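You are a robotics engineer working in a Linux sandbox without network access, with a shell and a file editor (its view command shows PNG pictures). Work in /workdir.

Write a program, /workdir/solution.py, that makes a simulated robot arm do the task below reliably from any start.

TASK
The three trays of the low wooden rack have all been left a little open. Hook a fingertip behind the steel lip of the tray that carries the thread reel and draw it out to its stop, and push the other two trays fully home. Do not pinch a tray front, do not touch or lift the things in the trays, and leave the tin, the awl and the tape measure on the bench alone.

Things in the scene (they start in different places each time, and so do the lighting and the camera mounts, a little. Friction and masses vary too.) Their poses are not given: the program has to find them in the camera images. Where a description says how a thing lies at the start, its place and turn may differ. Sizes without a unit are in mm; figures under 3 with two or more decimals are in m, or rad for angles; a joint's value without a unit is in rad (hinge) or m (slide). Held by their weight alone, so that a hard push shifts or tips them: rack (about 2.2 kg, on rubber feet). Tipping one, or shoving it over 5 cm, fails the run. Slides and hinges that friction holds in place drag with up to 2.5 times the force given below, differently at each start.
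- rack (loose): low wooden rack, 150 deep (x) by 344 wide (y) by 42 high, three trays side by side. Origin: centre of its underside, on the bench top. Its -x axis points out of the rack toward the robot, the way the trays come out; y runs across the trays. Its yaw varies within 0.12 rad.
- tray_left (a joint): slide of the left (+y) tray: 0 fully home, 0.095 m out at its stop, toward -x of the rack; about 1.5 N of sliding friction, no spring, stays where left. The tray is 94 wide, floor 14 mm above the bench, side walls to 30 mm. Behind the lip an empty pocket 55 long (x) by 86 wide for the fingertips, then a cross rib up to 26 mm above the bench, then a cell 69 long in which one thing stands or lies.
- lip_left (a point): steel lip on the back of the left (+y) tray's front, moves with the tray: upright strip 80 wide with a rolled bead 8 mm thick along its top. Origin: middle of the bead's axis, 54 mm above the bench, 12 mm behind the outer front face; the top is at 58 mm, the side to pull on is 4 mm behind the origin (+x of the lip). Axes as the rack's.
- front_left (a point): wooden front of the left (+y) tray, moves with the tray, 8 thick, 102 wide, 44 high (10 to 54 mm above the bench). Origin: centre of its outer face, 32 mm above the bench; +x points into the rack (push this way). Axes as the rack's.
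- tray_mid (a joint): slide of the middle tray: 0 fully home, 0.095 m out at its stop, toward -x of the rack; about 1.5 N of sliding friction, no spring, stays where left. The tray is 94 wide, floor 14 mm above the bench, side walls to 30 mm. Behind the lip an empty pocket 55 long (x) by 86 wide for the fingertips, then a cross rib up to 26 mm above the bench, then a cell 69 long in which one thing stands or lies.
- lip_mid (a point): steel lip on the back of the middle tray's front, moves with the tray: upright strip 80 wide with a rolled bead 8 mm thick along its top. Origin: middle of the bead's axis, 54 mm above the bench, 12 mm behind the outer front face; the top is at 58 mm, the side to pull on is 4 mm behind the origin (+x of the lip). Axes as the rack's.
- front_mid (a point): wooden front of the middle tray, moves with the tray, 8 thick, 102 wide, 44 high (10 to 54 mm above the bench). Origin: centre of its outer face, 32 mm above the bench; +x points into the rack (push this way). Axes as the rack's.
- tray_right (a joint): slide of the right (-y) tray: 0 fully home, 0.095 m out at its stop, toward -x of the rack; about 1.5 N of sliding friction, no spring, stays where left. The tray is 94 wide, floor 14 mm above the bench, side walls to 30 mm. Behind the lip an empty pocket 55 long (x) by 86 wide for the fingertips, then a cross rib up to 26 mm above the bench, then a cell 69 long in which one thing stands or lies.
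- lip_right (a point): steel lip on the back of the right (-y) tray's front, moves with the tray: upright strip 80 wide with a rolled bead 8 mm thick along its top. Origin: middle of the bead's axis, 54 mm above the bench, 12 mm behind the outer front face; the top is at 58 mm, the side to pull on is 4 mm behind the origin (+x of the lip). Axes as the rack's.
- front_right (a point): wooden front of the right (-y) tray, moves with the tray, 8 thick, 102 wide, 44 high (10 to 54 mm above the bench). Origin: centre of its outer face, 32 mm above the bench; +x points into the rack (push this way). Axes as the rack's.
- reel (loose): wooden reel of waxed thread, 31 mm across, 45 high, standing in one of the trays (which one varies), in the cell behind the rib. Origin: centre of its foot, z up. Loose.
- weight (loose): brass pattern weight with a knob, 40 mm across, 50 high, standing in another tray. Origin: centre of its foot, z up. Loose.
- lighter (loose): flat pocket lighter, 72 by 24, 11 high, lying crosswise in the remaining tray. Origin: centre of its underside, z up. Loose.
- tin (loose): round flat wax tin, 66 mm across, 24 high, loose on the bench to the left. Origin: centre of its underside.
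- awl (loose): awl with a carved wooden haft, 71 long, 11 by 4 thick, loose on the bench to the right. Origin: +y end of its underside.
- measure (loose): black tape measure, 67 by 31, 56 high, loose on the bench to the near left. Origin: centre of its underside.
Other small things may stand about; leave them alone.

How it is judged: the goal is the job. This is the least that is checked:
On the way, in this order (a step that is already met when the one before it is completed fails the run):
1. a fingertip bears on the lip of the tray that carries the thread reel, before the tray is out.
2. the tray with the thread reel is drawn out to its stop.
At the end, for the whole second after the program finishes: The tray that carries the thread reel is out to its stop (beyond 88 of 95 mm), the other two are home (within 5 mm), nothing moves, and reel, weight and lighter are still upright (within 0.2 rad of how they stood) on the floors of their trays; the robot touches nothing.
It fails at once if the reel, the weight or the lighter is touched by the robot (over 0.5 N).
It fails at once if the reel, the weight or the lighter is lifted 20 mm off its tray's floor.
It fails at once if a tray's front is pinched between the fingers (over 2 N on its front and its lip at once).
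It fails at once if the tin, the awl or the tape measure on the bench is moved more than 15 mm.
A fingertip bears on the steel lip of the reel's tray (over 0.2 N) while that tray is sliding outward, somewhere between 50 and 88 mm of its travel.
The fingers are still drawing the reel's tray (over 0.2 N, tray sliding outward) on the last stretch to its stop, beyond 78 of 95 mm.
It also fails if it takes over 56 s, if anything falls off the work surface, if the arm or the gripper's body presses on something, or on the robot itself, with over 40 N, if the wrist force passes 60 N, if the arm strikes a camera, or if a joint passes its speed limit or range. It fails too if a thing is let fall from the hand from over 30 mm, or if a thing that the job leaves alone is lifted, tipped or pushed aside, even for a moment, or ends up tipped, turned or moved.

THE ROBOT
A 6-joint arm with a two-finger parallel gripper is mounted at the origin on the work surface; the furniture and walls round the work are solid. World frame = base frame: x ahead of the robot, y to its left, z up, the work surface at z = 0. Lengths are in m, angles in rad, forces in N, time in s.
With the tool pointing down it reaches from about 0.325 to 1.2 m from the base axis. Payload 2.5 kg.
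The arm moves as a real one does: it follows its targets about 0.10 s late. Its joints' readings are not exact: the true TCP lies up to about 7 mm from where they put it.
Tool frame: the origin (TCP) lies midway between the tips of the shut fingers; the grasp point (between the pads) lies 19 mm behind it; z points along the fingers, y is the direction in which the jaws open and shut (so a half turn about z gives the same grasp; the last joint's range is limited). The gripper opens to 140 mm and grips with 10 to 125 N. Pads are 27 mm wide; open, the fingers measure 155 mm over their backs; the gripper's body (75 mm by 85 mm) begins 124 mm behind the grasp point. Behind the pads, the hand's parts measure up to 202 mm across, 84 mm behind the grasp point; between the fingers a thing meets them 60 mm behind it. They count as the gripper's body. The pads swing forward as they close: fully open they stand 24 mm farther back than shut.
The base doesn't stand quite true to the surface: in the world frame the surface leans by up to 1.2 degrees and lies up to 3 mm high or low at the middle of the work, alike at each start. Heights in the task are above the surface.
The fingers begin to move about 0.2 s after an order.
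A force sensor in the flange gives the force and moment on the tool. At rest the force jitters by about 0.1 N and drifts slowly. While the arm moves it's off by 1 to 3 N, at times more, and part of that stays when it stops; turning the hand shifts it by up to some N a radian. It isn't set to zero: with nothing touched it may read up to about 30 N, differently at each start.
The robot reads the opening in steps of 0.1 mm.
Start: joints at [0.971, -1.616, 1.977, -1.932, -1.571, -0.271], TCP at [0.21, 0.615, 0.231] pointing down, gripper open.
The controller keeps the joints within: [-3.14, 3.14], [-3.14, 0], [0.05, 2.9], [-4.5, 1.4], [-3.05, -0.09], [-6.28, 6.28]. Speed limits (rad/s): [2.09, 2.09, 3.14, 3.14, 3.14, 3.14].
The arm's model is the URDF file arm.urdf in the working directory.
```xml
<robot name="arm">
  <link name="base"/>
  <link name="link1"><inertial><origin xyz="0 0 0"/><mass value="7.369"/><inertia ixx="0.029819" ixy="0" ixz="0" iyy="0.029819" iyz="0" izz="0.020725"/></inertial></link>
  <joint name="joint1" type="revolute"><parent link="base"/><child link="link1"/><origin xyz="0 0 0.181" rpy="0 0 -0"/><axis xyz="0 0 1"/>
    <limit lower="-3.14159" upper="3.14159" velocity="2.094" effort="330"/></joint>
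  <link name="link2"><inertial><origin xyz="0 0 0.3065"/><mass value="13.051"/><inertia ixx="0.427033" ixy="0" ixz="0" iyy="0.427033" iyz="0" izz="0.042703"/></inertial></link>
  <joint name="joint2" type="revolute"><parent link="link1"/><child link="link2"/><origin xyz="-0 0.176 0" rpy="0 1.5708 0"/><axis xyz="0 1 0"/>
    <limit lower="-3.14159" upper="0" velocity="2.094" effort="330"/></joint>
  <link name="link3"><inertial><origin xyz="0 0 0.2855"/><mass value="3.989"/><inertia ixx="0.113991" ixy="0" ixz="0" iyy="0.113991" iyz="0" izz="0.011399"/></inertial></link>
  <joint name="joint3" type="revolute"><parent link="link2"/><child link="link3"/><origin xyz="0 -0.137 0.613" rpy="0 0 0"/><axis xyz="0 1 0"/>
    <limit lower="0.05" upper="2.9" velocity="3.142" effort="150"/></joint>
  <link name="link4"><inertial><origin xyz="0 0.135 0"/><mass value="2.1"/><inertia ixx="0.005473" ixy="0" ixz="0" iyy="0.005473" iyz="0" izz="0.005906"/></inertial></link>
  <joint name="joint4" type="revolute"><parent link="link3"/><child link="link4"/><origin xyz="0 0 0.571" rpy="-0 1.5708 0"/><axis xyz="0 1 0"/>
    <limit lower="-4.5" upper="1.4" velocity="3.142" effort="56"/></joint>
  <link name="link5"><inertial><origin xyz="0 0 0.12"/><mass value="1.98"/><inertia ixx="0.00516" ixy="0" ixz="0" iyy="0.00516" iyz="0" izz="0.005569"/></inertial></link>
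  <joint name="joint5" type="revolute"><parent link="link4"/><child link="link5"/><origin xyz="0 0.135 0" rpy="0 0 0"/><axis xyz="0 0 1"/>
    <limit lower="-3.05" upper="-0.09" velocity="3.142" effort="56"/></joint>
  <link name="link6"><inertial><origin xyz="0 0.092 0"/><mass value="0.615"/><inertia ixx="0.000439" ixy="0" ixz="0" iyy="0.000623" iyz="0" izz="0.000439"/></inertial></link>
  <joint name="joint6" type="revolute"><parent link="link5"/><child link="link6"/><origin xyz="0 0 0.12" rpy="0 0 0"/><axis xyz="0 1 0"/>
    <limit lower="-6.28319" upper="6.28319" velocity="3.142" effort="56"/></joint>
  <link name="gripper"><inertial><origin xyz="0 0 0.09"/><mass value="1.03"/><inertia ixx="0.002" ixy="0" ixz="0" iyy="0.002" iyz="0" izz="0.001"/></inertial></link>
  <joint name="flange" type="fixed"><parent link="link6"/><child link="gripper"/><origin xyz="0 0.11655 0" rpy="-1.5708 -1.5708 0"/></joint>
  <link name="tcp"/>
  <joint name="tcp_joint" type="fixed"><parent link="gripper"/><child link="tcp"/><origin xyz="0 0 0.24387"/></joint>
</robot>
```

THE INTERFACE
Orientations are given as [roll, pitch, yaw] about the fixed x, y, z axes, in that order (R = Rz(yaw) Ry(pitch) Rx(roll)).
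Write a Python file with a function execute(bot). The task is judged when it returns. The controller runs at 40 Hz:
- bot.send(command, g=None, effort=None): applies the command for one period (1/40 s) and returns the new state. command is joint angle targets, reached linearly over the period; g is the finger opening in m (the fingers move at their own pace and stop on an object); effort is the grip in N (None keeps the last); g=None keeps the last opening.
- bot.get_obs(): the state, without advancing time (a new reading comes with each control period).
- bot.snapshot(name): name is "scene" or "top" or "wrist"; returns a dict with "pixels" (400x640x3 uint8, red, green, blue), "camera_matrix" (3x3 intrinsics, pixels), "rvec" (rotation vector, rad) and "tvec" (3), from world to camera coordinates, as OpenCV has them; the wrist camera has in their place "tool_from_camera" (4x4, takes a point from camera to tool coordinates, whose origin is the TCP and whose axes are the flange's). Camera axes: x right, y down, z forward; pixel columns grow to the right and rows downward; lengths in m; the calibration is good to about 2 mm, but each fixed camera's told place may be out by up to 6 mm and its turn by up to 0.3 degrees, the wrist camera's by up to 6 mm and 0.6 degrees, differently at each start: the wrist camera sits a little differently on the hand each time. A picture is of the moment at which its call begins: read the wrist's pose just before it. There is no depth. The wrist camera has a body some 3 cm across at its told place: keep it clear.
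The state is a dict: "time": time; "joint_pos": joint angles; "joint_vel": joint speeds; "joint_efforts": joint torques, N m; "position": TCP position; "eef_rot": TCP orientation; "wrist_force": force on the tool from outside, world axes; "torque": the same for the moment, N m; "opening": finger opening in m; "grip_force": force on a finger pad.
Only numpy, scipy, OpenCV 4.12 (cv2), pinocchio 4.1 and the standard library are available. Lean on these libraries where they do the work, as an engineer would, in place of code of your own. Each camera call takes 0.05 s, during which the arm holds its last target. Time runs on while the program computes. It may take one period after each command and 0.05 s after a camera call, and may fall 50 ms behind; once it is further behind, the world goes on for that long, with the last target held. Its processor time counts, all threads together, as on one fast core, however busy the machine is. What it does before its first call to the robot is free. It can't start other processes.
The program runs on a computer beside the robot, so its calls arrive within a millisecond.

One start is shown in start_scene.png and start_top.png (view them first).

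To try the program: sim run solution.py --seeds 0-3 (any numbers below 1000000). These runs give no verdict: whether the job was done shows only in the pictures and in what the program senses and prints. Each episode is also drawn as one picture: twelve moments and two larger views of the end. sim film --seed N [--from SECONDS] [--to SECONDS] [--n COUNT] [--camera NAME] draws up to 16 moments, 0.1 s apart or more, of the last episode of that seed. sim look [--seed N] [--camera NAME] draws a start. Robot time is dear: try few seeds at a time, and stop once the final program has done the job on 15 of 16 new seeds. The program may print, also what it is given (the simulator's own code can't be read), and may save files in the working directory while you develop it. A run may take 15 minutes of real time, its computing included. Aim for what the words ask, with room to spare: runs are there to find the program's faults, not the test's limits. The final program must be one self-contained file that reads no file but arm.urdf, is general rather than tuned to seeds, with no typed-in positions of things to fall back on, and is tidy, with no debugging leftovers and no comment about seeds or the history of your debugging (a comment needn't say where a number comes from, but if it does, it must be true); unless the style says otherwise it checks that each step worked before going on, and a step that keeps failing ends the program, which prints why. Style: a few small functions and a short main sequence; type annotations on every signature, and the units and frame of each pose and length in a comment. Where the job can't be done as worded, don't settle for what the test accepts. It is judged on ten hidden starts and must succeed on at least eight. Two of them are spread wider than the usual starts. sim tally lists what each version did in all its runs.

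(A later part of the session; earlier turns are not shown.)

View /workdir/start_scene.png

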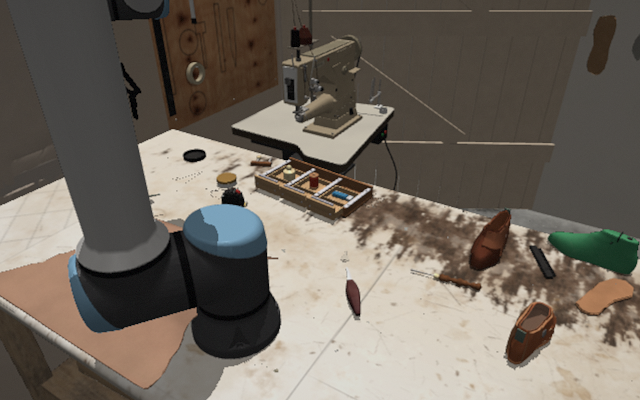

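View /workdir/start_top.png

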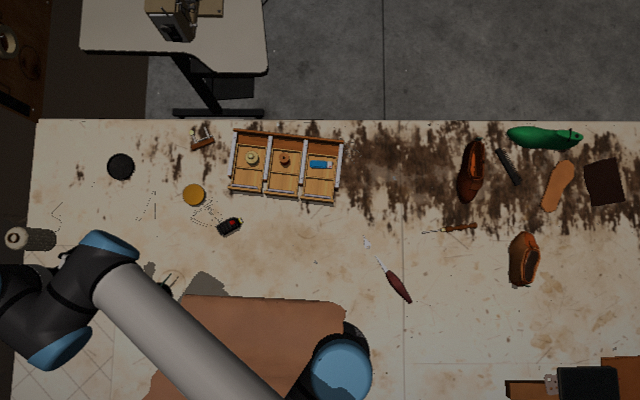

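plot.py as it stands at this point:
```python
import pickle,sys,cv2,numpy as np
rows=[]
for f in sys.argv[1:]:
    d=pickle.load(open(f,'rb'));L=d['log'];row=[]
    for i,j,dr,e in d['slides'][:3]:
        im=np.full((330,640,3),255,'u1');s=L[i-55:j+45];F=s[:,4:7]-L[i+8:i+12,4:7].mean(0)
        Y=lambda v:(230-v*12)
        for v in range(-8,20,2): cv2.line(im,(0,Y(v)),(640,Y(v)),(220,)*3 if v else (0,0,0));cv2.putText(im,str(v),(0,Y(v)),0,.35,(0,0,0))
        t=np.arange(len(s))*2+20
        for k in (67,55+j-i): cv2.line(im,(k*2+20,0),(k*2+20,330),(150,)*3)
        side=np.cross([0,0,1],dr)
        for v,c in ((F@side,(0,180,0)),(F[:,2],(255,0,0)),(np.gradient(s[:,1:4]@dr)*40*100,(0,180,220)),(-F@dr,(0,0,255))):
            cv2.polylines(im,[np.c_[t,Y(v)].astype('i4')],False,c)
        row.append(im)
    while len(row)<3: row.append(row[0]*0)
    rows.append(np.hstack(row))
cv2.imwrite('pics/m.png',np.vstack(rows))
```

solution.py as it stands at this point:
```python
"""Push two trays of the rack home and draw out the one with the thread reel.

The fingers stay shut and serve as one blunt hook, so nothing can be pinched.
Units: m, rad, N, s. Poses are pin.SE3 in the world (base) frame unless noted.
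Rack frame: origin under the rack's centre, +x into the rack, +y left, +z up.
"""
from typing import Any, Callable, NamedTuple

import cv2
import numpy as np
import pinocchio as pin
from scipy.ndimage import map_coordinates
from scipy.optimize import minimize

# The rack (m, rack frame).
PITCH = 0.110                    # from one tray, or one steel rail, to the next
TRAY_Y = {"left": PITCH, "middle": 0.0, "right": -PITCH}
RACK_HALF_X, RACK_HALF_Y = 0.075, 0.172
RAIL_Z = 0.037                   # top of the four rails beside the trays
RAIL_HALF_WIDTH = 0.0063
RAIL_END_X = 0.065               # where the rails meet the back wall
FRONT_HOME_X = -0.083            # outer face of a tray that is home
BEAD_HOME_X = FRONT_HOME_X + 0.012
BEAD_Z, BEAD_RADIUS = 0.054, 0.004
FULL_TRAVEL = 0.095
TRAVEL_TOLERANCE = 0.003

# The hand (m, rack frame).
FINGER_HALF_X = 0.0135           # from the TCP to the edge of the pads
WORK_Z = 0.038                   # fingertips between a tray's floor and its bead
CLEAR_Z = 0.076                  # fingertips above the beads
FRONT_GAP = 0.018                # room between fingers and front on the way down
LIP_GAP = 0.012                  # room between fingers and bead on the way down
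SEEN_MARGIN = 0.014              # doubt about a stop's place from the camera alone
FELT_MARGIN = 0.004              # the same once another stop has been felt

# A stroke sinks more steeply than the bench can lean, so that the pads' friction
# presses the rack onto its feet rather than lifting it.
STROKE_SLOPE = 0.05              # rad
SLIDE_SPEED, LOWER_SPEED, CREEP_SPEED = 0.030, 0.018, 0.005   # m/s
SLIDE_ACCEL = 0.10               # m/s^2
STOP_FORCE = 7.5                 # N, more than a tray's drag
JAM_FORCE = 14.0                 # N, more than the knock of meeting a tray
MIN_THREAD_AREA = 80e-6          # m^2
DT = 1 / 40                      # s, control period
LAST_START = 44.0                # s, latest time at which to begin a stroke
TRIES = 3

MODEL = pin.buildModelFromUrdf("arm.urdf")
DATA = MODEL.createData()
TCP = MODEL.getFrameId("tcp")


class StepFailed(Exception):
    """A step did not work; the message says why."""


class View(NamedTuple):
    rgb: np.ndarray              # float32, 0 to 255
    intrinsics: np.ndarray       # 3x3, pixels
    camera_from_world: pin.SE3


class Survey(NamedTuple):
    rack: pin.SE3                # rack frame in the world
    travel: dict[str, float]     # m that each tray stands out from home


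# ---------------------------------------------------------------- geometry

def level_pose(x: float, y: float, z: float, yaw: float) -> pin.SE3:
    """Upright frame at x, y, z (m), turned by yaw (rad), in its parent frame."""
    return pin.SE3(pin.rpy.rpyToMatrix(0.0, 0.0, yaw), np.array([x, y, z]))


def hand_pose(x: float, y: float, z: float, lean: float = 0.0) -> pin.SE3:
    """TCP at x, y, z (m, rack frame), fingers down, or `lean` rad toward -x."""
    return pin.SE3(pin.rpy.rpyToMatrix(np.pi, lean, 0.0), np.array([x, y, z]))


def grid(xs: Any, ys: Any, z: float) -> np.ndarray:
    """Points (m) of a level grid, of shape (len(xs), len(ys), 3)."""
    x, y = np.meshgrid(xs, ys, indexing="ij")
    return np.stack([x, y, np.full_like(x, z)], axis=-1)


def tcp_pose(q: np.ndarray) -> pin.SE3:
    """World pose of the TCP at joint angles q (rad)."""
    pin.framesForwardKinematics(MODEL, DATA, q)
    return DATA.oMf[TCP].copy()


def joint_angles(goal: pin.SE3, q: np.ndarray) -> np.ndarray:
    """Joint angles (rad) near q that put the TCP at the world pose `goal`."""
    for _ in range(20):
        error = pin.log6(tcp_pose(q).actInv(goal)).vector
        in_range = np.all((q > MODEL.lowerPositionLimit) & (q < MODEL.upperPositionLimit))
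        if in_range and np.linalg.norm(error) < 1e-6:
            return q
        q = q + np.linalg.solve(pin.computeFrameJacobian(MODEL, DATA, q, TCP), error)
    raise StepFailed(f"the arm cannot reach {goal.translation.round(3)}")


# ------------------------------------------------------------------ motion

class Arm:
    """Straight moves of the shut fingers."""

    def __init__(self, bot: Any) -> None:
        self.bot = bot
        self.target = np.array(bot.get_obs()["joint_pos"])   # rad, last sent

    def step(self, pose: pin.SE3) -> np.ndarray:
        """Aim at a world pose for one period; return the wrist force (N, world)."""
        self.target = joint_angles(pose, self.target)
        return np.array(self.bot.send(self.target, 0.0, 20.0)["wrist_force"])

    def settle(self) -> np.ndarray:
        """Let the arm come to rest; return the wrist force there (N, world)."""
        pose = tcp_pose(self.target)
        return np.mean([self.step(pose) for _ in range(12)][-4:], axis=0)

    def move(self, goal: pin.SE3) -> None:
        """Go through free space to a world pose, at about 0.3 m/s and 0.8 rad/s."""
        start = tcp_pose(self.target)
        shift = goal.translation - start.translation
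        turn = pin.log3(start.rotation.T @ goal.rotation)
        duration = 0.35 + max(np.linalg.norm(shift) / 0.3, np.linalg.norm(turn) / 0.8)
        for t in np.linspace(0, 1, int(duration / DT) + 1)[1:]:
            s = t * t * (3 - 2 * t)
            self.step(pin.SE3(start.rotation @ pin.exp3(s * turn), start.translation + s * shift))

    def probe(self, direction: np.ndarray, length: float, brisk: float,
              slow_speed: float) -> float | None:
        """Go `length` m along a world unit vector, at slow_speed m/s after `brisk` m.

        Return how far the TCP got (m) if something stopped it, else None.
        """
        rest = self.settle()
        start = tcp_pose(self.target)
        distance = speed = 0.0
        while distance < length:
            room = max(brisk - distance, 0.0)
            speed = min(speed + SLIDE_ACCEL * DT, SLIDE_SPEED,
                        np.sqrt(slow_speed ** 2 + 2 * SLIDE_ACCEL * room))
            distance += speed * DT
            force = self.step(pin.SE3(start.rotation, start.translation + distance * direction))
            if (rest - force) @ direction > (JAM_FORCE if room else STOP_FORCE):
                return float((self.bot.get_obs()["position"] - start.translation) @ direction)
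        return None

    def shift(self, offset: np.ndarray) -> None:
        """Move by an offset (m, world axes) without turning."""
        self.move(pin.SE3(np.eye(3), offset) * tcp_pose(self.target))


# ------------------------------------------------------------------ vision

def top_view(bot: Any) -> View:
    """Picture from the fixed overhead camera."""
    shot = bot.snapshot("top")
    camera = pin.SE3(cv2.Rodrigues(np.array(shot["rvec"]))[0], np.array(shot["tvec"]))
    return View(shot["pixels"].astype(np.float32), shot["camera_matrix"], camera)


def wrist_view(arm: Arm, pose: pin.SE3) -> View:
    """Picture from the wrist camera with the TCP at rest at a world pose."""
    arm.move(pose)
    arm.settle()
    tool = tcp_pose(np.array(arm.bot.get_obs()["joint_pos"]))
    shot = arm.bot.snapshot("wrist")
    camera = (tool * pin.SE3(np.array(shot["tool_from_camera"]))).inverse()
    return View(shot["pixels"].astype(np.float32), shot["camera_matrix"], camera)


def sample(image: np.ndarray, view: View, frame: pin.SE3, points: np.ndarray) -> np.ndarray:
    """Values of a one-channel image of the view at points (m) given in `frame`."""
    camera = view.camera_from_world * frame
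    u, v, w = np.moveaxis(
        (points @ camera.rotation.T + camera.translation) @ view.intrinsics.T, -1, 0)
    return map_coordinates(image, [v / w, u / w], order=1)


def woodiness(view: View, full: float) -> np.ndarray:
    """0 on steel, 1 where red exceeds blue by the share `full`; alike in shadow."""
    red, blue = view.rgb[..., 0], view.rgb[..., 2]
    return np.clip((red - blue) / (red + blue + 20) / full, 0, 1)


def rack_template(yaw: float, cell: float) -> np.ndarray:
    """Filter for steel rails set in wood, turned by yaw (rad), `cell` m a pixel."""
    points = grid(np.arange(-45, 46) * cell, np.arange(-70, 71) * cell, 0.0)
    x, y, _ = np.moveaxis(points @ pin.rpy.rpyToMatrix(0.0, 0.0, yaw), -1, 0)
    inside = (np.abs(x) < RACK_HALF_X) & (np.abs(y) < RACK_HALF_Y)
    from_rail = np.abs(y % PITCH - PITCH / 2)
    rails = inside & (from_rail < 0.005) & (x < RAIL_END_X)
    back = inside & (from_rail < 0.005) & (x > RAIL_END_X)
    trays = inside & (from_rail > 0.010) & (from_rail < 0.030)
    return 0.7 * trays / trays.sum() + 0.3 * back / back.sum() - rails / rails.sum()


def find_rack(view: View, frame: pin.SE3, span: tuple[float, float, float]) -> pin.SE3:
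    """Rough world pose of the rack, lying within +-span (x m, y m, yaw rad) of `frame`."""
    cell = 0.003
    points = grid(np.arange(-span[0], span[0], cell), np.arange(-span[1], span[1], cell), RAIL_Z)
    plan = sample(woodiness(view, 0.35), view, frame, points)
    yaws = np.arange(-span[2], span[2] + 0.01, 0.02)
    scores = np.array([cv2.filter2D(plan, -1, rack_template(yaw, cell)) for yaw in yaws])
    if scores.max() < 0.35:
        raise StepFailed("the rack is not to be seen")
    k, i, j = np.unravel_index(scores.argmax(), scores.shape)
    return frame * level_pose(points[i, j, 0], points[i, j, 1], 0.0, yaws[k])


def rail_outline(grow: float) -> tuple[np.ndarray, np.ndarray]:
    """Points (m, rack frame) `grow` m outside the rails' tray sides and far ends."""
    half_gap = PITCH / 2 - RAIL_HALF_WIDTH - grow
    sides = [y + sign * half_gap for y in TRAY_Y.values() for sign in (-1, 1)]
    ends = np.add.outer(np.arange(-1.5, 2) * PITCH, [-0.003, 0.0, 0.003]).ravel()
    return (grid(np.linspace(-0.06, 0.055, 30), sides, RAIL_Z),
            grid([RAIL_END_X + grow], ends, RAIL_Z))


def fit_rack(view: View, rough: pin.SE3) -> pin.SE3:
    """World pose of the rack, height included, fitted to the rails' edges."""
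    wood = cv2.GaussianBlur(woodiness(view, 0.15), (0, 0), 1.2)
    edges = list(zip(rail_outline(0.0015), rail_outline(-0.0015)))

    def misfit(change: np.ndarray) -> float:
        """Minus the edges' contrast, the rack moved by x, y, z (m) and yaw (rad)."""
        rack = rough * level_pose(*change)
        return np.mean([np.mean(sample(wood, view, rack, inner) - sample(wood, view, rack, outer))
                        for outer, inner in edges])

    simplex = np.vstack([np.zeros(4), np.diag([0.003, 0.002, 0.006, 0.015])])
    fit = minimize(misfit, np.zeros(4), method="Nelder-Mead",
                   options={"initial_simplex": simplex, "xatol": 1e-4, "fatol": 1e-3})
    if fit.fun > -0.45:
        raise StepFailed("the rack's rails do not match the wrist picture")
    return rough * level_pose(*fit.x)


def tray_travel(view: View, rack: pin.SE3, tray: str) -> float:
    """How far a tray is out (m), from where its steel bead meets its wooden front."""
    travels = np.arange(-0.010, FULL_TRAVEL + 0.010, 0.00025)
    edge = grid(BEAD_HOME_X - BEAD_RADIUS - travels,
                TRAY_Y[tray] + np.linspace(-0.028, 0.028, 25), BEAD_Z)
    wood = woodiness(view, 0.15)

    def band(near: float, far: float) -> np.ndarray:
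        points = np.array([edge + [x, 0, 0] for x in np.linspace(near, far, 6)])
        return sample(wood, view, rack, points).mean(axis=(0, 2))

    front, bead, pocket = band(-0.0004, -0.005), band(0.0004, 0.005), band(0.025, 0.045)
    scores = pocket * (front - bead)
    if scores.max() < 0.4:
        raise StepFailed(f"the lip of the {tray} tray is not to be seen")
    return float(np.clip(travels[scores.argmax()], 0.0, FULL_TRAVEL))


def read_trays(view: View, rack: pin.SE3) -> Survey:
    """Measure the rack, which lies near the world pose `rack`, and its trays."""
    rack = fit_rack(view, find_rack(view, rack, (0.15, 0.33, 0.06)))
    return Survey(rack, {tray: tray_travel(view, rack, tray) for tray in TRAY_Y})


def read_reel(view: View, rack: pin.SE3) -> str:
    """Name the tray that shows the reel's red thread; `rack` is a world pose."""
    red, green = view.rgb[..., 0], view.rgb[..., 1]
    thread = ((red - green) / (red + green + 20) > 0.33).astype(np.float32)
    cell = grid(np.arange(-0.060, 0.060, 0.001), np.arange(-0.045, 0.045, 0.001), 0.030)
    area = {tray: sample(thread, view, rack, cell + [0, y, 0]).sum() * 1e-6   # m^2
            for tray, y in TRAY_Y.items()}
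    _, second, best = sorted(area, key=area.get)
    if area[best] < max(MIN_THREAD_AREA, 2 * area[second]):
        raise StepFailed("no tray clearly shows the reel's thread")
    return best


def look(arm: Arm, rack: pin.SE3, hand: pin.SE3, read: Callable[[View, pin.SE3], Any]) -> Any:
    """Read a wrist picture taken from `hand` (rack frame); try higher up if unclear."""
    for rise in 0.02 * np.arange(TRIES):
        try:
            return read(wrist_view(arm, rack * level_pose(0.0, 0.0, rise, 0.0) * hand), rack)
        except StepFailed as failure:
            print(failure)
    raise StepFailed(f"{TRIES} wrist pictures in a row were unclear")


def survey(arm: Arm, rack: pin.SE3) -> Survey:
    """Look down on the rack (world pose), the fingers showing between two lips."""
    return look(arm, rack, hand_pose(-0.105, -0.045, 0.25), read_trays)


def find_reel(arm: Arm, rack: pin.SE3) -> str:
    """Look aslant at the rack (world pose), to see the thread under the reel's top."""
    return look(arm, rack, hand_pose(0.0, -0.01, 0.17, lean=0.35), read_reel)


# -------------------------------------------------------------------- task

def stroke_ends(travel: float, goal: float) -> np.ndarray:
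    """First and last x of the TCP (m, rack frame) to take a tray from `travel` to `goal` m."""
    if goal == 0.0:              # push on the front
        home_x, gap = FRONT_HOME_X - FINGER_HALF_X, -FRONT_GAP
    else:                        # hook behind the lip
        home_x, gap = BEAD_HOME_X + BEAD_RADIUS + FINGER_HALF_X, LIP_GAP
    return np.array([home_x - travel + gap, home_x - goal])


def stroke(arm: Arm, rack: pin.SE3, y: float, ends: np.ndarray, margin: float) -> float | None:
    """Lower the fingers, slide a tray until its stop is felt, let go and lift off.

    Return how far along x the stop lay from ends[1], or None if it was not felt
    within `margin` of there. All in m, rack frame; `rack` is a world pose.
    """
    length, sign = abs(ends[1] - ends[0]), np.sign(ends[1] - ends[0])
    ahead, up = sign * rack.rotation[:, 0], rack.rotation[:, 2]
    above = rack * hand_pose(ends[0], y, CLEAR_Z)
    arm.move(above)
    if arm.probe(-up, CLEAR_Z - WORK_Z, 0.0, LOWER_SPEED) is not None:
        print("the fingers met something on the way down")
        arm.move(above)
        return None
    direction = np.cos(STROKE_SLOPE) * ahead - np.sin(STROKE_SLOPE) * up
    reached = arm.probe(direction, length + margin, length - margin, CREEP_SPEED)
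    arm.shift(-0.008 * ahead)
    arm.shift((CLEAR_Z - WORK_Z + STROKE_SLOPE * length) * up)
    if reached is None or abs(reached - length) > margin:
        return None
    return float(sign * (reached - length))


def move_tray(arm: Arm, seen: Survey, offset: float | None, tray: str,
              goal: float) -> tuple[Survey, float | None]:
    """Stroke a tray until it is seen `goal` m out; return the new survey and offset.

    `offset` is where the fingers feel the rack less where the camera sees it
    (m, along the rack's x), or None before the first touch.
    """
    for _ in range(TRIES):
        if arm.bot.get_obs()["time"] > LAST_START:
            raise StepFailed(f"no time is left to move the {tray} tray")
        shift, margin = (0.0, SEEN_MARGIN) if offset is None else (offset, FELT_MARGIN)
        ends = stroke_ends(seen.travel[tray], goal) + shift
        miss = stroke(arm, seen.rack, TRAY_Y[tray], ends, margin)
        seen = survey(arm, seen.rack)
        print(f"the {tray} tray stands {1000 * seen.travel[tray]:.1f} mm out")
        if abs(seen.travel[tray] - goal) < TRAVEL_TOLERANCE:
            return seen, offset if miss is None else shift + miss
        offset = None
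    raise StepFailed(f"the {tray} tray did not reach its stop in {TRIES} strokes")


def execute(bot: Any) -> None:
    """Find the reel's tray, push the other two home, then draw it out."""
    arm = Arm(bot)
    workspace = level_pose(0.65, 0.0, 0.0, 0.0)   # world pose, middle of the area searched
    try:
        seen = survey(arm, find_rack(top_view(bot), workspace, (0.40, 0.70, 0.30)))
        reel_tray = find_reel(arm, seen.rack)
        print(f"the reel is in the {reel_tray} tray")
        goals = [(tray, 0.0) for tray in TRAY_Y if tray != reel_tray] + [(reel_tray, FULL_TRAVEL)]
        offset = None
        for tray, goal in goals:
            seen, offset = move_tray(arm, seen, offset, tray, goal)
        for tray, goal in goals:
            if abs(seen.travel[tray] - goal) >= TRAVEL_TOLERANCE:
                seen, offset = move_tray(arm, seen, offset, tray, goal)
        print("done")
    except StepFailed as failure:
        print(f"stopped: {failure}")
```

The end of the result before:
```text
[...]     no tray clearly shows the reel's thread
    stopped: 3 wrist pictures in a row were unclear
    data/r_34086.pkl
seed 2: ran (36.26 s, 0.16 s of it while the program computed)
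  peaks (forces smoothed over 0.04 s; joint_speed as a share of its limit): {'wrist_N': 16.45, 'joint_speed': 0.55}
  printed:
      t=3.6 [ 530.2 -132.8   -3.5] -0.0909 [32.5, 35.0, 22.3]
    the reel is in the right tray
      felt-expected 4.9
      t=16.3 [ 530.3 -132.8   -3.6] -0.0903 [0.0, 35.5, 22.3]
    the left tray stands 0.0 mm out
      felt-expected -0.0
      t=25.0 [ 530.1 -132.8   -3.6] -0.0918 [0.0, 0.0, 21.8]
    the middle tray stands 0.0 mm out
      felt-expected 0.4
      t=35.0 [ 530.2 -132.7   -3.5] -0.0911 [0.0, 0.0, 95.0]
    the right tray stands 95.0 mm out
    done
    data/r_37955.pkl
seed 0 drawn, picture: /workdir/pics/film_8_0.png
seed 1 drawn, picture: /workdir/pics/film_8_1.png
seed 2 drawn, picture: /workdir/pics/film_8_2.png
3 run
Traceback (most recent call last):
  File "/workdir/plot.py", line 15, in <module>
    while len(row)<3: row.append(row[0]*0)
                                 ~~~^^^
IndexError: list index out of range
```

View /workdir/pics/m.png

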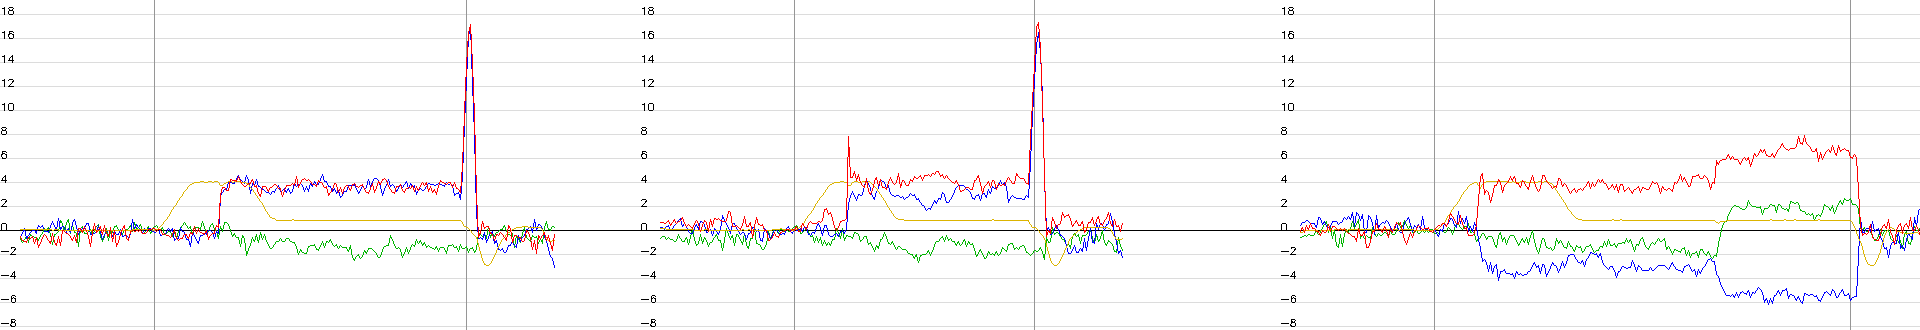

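```bash
cd /workdir; python3 plot.py data/r_9373.pkl data/r_37955.pkl; python3 - <<'E'
import pickle,cv2,numpy as np
a=[]
for f in (9373,34086,37955):
    p=pickle.load(open(f'data/r_{f}.pkl','rb'))['shots'][2][2]['pixels'];q=p.astype('f4')
    r=(q[...,0]-q[...,1])/(q[...,0]+q[...,1]+20)
    a.append(np.vstack([p[...,::-1],cv2.cvtColor(np.clip(r*500,0,255).astype('u1'),cv2.COLOR_GRAY2BGR)]))
cv2.imwrite('pics/n.png',np.hstack(a))
E
```

View /workdir/pics/n.png

View /workdir/pics/m.png

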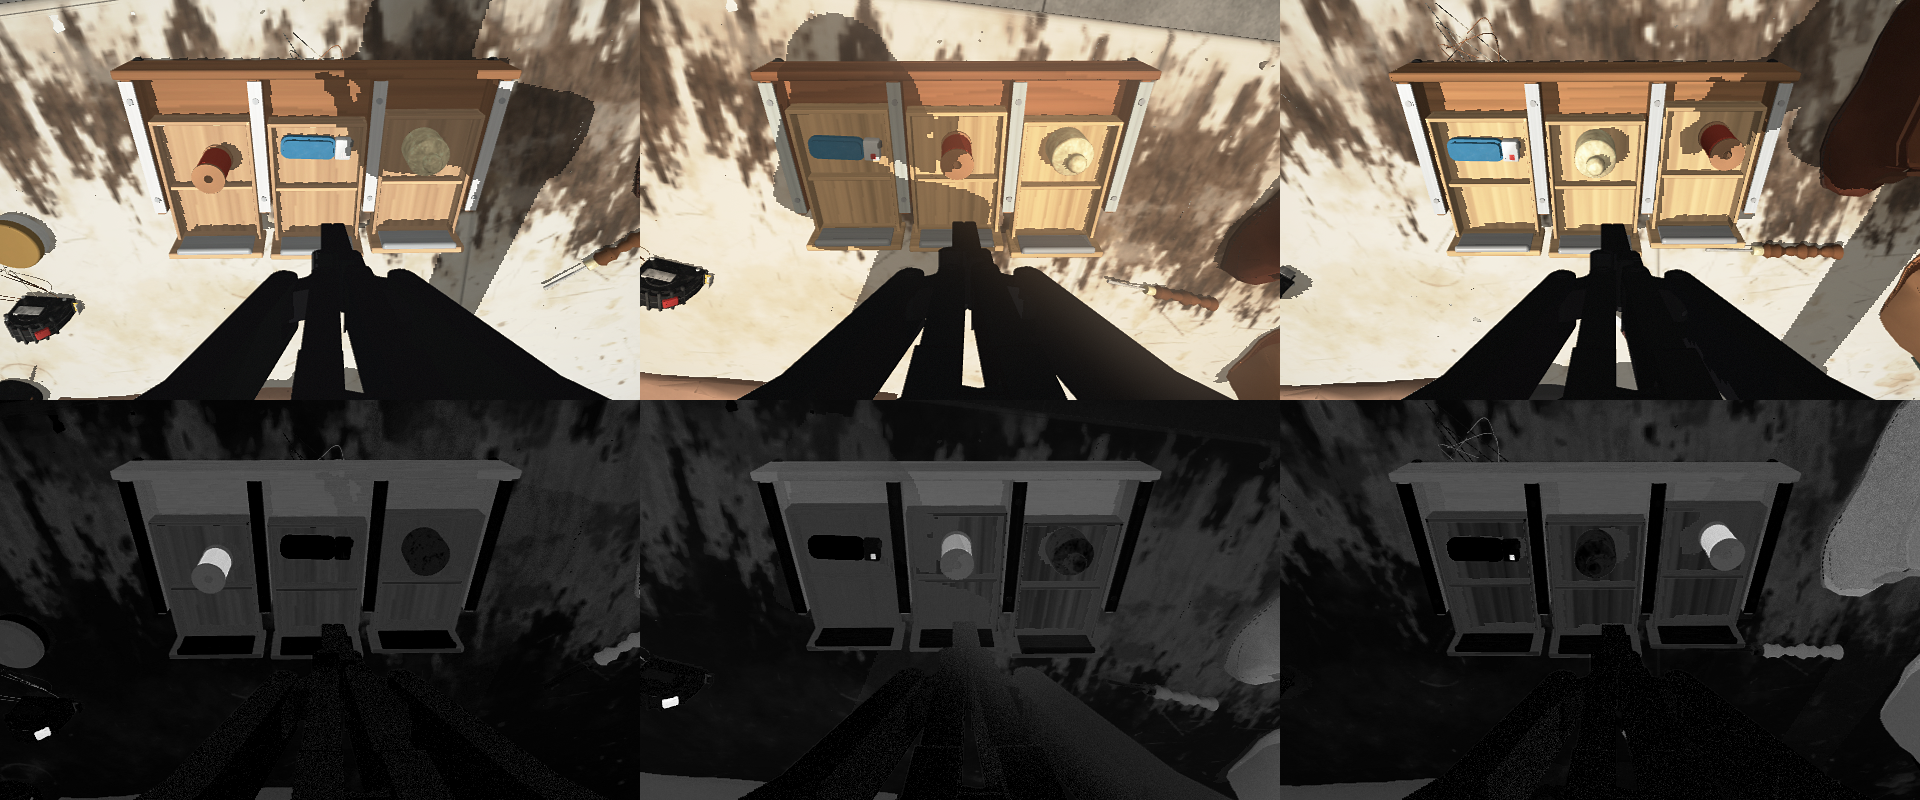

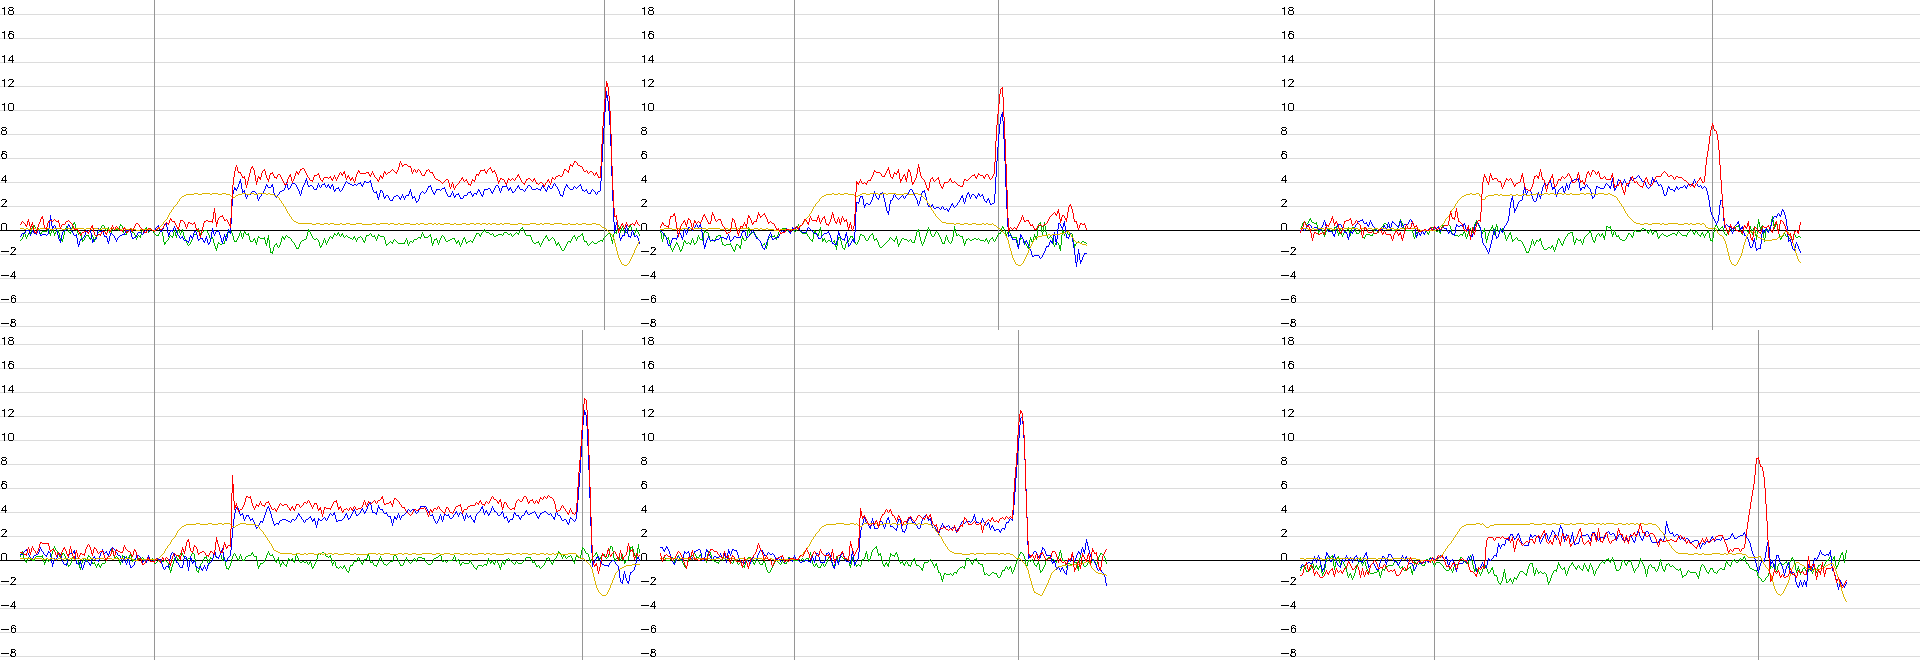

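```bash
cd /workdir; python3 - <<'E'
s=open('solution.py').read()
i=s.index("    red, green = view");j=s.index("def look(")
s=s[:i]+'''    red, green, blue = np.moveaxis(view.rgb, -1, 0)
    redness = (red - 2 * green + blue) / (red + green + blue + 30)   # near 0 on wood
    cell = grid(np.arange(-0.060, 0.050, 0.001), np.arange(-0.045, 0.045, 0.001), 0.030)
    patch = (18, 12)             # mm, too large for the lighter's red button to fill
    score = {tray: cv2.blur(sample(redness, view, rack, cell + [0, y, 0]), patch).max()
             for tray, y in TRAY_Y.items()}
    _, second, best = sorted(score, key=score.get)
    if score[best] < score[second] + 0.025:
        raise StepFailed("no tray clearly shows the reel's thread")
    return best


'''+s[j:]
s=s.replace("MIN_THREAD_AREA = 80e-6          # m^2\n","")
s=s.replace('''def woodiness(view: View, full: float) -> np.ndarray:
    """0 on steel, 1 where red exceeds blue by the share `full`; alike in shadow."""''','''def woodiness(view: View) -> np.ndarray:
    """Warmth of each pixel's colour: near 0 on steel and near 1 on wood, lit or shaded."""''')
s=s.replace("/ full, 0, 1)","/ 0.3, 0, 1)").replace("woodiness(view, 0.35)","woodiness(view)").replace("woodiness(view, 0.15)","woodiness(view)")
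s=s.replace("scores.max() < 0.35","scores.max() < 0.25").replace("fit.fun > -0.45","fit.fun > -0.2").replace("scores.max() < 0.4:","scores.max() < 0.12:")
open('solution.py','w').write(s)
E
cat > stress.py <<'E'
import pickle,glob,sys
import solution as S
from solution import *
rng=np.random.default_rng(0)
def spoil(p,k):
    p=p.astype('f4')
    if k==0: return p
    yy,xx=np.mgrid[:400,:640]
    g=np.exp(-((xx-rng.uniform(150,500))**2+(yy-rng.uniform(50,300))**2)/2/rng.uniform(60,200)**2)[...,None]
    p=p*rng.uniform(.6,1.25)*rng.uniform(.95,1.05,3)+g*rng.uniform(0,60)*np.array([1,rng.uniform(.85,.95),rng.uniform(.65,.85)])+rng.normal(0,2,p.shape)
    return np.clip(p,0,255).astype('f4')
for f in sys.argv[1:] or sorted(glob.glob('data/r_*')):
    sh=pickle.load(open(f,'rb'))['shots'];print(f)
    for n,o,s in sh:
        res=[];bad=[]
        for k in range(16):
            try:
                if n=='top':
                    v=View(spoil(s['pixels'],k),s['camera_matrix'],pin.SE3(cv2.Rodrigues(s['rvec'])[0],s['tvec']))
                    r=find_rack(v,level_pose(.65,0,0,0),(.4,.7,.3));res.append(np.r_[r.translation,pin.rpy.matrixToRpy(r.rotation)[2]]*1000)
                    if k==0: rack=r
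                    continue
                v=View(spoil(s['pixels'],k),s['camera_matrix'],(tcp_pose(o['joint_pos'])*pin.SE3(s['tool_from_camera'])).inverse())
                if abs(o['eef_rot'][1])>.1: res.append([list(TRAY_Y).index(read_reel(v,rack))])
                else:
                    r=read_trays(v,rack);res.append(np.r_[r.rack.translation,pin.rpy.matrixToRpy(r.rack.rotation)[2],list(r.travel.values())]*1000)
                    if k==0: rack=r.rack
            except StepFailed as e: bad.append((k,str(e)))
        res=np.array(res);np.set_printoptions(precision=1,suppress=True,linewidth=200)
        print(' ',n,res[0],'dev',np.abs(res-res[0]).max(0),bad)
E
python3 stress.py
```

```text
data/r_34086.pkl
  top [595.  -7.   0. 100.] dev [0. 0. 0. 0.] []
  wrist [594.8  -4.2  -0.4 120.   25.8  28.   37.5] dev [ 1.7  0.4  0.7 15.8  0.8  1.8  3.5] []
  wrist [1] dev [0] []
  wrist [1] dev [0] []
  wrist [1] dev [0] []
data/r_37955.pkl
  top [ 541. -136.    0. -100.] dev [0. 0. 0. 0.] []
  wrist [ 530.4 -132.9   -3.7  -92.4   33.    35.8   22.3] dev [0.2 0.2 0.2 1.1 0.2 0.2 0.2] []
  wrist [2] dev [0] []
  wrist [ 530.3 -132.9   -3.5  -90.3    0.    35.3   22.3] dev [ 1.7  0.6  7.6  0.8  0.   2.8 14. ] []
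  wrist [ 530.4 -132.9   -3.7  -89.8    0.     0.    22.3] dev [1.7 1.  7.6 1.1 0.  0.  2.5] []
  wrist [ 530.3 -132.8   -3.8  -91.1    0.     0.    95. ] dev [0.4 1.  1.  0.4 0.  0.  0.2] [(14, 'the lip of the left tray is not to be seen')]
data/r_9373.pkl
  top [ 574.  -25.    0. -120.] dev [0. 0. 0. 0.] []
  wrist [ 565.3  -15.8    0.6 -104.5   38.3   39.8   31.8] dev [0.2 0.1 0.2 0.8 0.2 0.  0.2] []
  wrist [0] dev [0] []
  wrist [ 565.3  -15.7    0.4 -103.    38.     0.    32. ] dev [0.1 0.2 0.4 0.2 0.2 0.  0.2] []
  wrist [ 565.3  -15.7    0.3 -102.9   38.     0.     0. ] dev [0.1 0.1 0.4 0.4 0.2 0.  0. ] []
  wrist [ 565.3  -15.7    0.3 -102.6   95.     0.     0. ] dev [0.1 0.1 0.3 0.3 0.  0.  0. ] []
```

```bash
cd /workdir; python3 - <<'E'
s=open('solution.py').read()
s=s.replace('''def fit_rack(view: View, rough: pin.SE3) -> pin.SE3:
    """World pose of the rack, height included, fitted to the rails' edges."""
    wood = cv2.GaussianBlur(woodiness(view), (0, 0), 1.2)
    edges = list(zip(rail_outline(0.0015), rail_outline(-0.0015)))
''','''def fit_rack(view: View, rough: pin.SE3, reach: float) -> pin.SE3:
    """World pose of the rack, height included, fitted to rail edges up to `reach` m off."""
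    wood = cv2.GaussianBlur(woodiness(view), (0, 0), 700 * reach)   # blur in pixels
    edges = list(zip(rail_outline(reach), rail_outline(-reach)))
''')
s=s.replace("simplex = np.vstack([np.zeros(4), np.diag([0.003, 0.002, 0.006, 0.015])])","simplex = reach * np.vstack([np.zeros(4), np.diag([1, 1, 2, 6])])")
s=s.replace('''    rack = fit_rack(view, find_rack(view, rack, (0.15, 0.33, 0.06)))
''','''    rack = find_rack(view, rack, (0.15, 0.33, 0.06))
    for reach in (0.004, 0.0025, 0.0015):
        rack = fit_rack(view, rack, reach)
''')
open('solution.py','w').write(s)
t=open('stress.py').read()
t=t.replace("                    if k==0: rack=r.rack\n","                    if k==0: rack=r.rack\n                    if np.abs(res[-1]-res[0])[4:].max()>2: B.append(v.rgb)\n").replace("bad.append((k,str(e)))","bad.append((k,str(e)));B.append(v.rgb)").replace("rng=np","B=[];rng=np")
t+="if B: cv2.imwrite('pics/n.png',np.hstack([cv2.resize(b[:300,100:500,::-1],None,fx=2,fy=2) for b in B[:2]]).astype('u1'))\n"
open('stress.py','w').write(t)
E
python3 stress.py
```

View /workdir/pics/n.png

```text
data/r_34086.pkl
  top [595.  -7.   0. 100.] dev [0. 0. 0. 0.] []
  wrist [594.8  -4.1  -0.4 120.   25.8  28.   37.5] dev [0.8 0.1 0.6 2.5 0.8 0.8 0.8] []
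  wrist [1] dev [0] []
  wrist [1] dev [0] []
  wrist [1] dev [0] []
data/r_37955.pkl
  top [ 541. -136.    0. -100.] dev [0. 0. 0. 0.] []
  wrist [ 530.5 -132.8   -3.9  -92.5   33.    35.8   22.5] dev [0.2 0.1 0.3 1.1 0.2 0.2 0.2] []
  wrist [2] dev [0] []
  wrist [ 530.3 -132.9   -3.8  -90.3    0.    35.5   22.5] dev [ 0.1  0.   0.3  0.1  0.   0.2 14.3] []
  wrist [ 530.4 -132.9   -3.8  -89.9    0.     0.    22.5] dev [0.1 0.  0.2 0.6 0.  0.  0.2] []
  wrist [ 530.3 -132.8   -3.9  -91.1    0.     0.    95. ] dev [0.1 0.1 0.4 0.4 0.  0.  0. ] [(14, 'the lip of the left tray is not to be seen')]
data/r_9373.pkl
  top [ 574.  -25.    0. -120.] dev [0. 0. 0. 0.] []
  wrist [ 565.3  -15.7    0.5 -104.6   38.3   40.    31.8] dev [0.2 0.1 0.3 0.9 0.2 0.2 0.2] []
  wrist [0] dev [0] []
  wrist [ 565.3  -15.7    0.2 -102.9   38.     0.    32. ] dev [0.1 0.1 0.3 0.2 0.  0.  0.2] []
  wrist [ 565.4  -15.7    0.2 -102.9   38.     0.     0. ] dev [0.1 0.1 0.4 0.5 0.2 0.  0. ] []
  wrist [ 565.3  -15.7    0.2 -102.7   95.     0.     0. ] dev [0.  0.1 0.2 0.1 0.  0.  0. ] []
```

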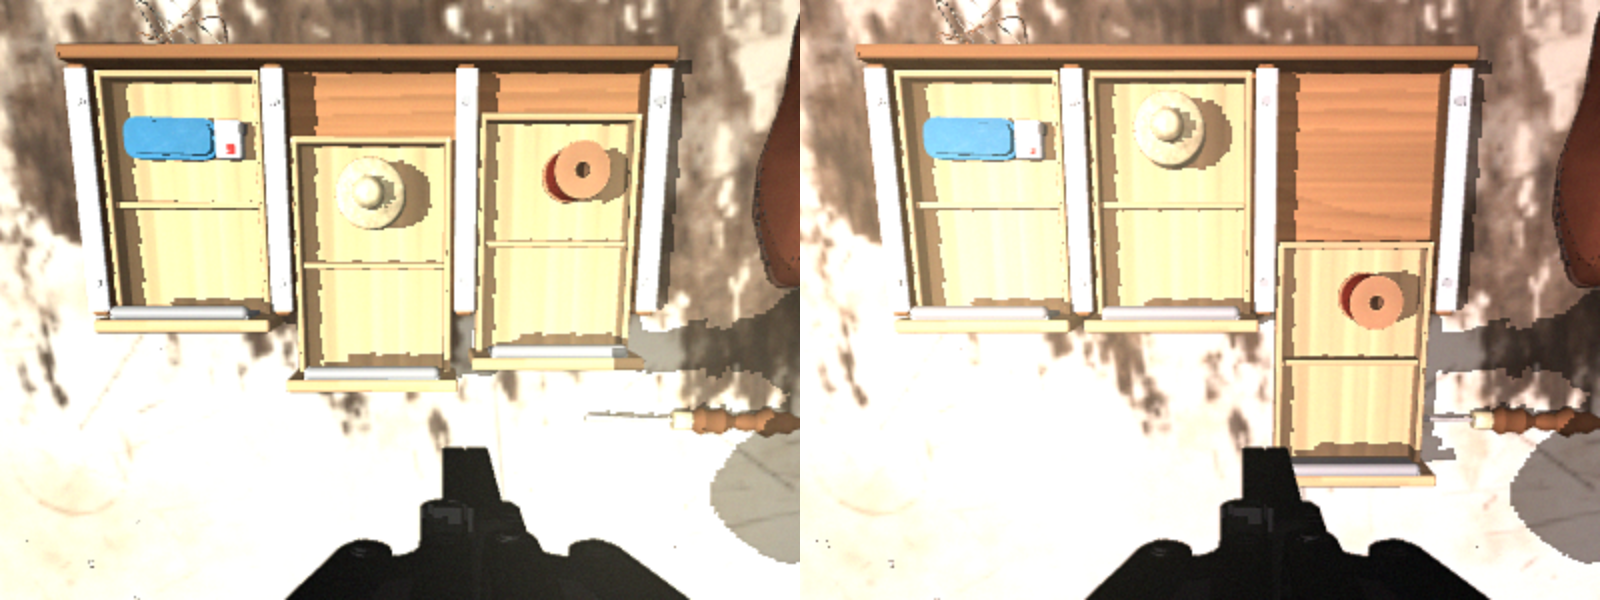

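```bash
cd /workdir; sed -i 's/scores = pocket \* (front - bead)/scores = np.maximum(pocket - bead, 0) * (front - bead)/; s/scores.max() < 0.12:/scores.max() < 0.06:/' solution.py; python3 stress.py; cat solution.py wrap.txt > dbg.py; (sim run dbg.py --seeds 1; sim run dbg.py --seeds 6-7) | tee out.txt; python3 plot.py $(grep -o 'data/r_.*pkl' out.txt)
```

View /workdir/pics/m.png

```text
data/r_34086.pkl
  top [595.  -7.   0. 100.] dev [0. 0. 0. 0.] []
  wrist [594.8  -4.1  -0.4 120.   25.8  27.8  37.3] dev [0.8 0.1 0.6 2.5 1.  0.8 0.8] []
  wrist [1] dev [0] []
  wrist [1] dev [0] []
  wrist [1] dev [0] []
data/r_37955.pkl
  top [ 541. -136.    0. -100.] dev [0. 0. 0. 0.] []
  wrist [ 530.5 -132.8   -3.9  -92.5   32.8   35.5   22.3] dev [0.2 0.1 0.3 1.1 0.2 0.2 0.3] []
  wrist [2] dev [0] []
  wrist [ 530.3 -132.9   -3.8  -90.3    0.    35.3   22.3] dev [0.1 0.  0.3 0.1 0.  0.  0.3] []
  wrist [ 530.4 -132.9   -3.8  -89.9    0.     0.    22. ] dev [0.1 0.  0.2 0.6 0.  0.  0. ] []
  wrist [ 530.3 -132.8   -3.9  -91.1    0.     0.    95. ] dev [0.1 0.1 0.4 0.4 0.  0.  0.2] []
data/r_9373.pkl
  top [ 574.  -25.    0. -120.] dev [0. 0. 0. 0.] []
  wrist [ 565.3  -15.7    0.5 -104.6   38.    39.8   31.5] dev [0.2 0.1 0.3 0.9 0.2 0.2 0.2] []
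  wrist [0] dev [0] []
  wrist [ 565.3  -15.7    0.2 -102.9   38.     0.    32. ] dev [0.1 0.1 0.3 0.2 0.2 0.  0.2] []
  wrist [ 565.4  -15.7    0.2 -102.9   37.8    0.     0. ] dev [0.1 0.1 0.4 0.5 0.2 0.  0. ] []
  wrist [ 565.3  -15.7    0.2 -102.7   95.     0.     0. ] dev [0.  0.1 0.2 0.1 0.  0.  0. ] []
seed 1: ran (35.46 s, 0.16 s of it while the program computed)
  peaks (forces smoothed over 0.04 s; joint_speed as a share of its limit): {'wrist_N': 17.05, 'joint_speed': 0.45}
  printed:
      t=3.4 [ 5.948e+02 -4.100e+00 -4.000e-01] 0.12 [25.8, 27.8, 37.3]
    the reel is in the middle tray
      felt-expected 4.2
      t=15.7 [ 5.944e+02 -4.200e+00 -5.000e-01] 0.1183 [0.0, 27.5, 37.0]
    the left tray stands 0.0 mm out
      felt-expected -0.4
      t=24.4 [ 5.945e+02 -4.200e+00 -5.000e-01] 0.1194 [0.0, 28.0, 0.0]
    the right tray stands 0.0 mm out
      felt-expected 0.6
      t=34.2 [594.6  -4.2  -0.6] 0.1204 [0.0, 94.8, 0.0]
    the middle tray stands 94.8 mm out
    done
    data/r_34086.pkl
seed 1 drawn, picture: /workdir/pics/film_9_1.png
1 run
seed 6: ran (35.4 s, 0.25 s of it while the program computed)
  peaks (forces smoothed over 0.04 s; joint_speed as a share of its limit): {'wrist_N': 18.36, 'joint_speed': 0.46}
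  printed:
      t=3.1 [544.4  40.    3. ] -0.0188 [42.0, 32.5, 33.5]
    the reel is in the right tray
      felt-expected 2.7
      t=15.8 [544.5  40.2   2.8] -0.0178 [0.0, 32.8, 33.3]
    the left tray stands 0.0 mm out
      felt-expected -0.5
      t=24.3 [544.6  40.1   2.8] -0.0168 [0.0, 0.0, 34.0]
    the middle tray stands 0.0 mm out
      felt-expected 1.4
      t=34.1 [544.2  40.3   2.6] -0.0189 [0.0, 0.0, 94.0]
    the right tray stands 94.0 mm out
    done
    data/r_93888.pkl
seed 7: ran (34.68 s, 0.21 s of it while the program computed)
  peaks (forces smoothed over 0.04 s; joint_speed as a share of its limit): {'wrist_N': 13.92, 'joint_speed': 0.42}
  printed:
      t=3.0 [574.7 110.9  -0.6] -0.0493 [25.3, 38.8, 17.8]
    the reel is in the left tray
      felt-expected 3.3
      t=15.3 [574.9 111.   -0.8] -0.0487 [25.5, 0.0, 17.5]
    the middle tray stands 0.0 mm out
      felt-expected -1.2
      t=23.1 [ 5.749e+02  1.110e+02 -5.000e-01] -0.0478 [25.5, 0.0, 0.0]
    the right tray stands 0.0 mm out
      felt-expected 0.5
      t=33.4 [573.2 111.3  -0.6] -0.0456 [95.0, 0.0, 0.0]
    the left tray stands 95.0 mm out
    done
    data/r_29389.pkl
seed 6 drawn, picture: /workdir/pics/film_11_6.png
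seed 7 drawn, picture: /workdir/pics/film_11_7.png
2 run
```

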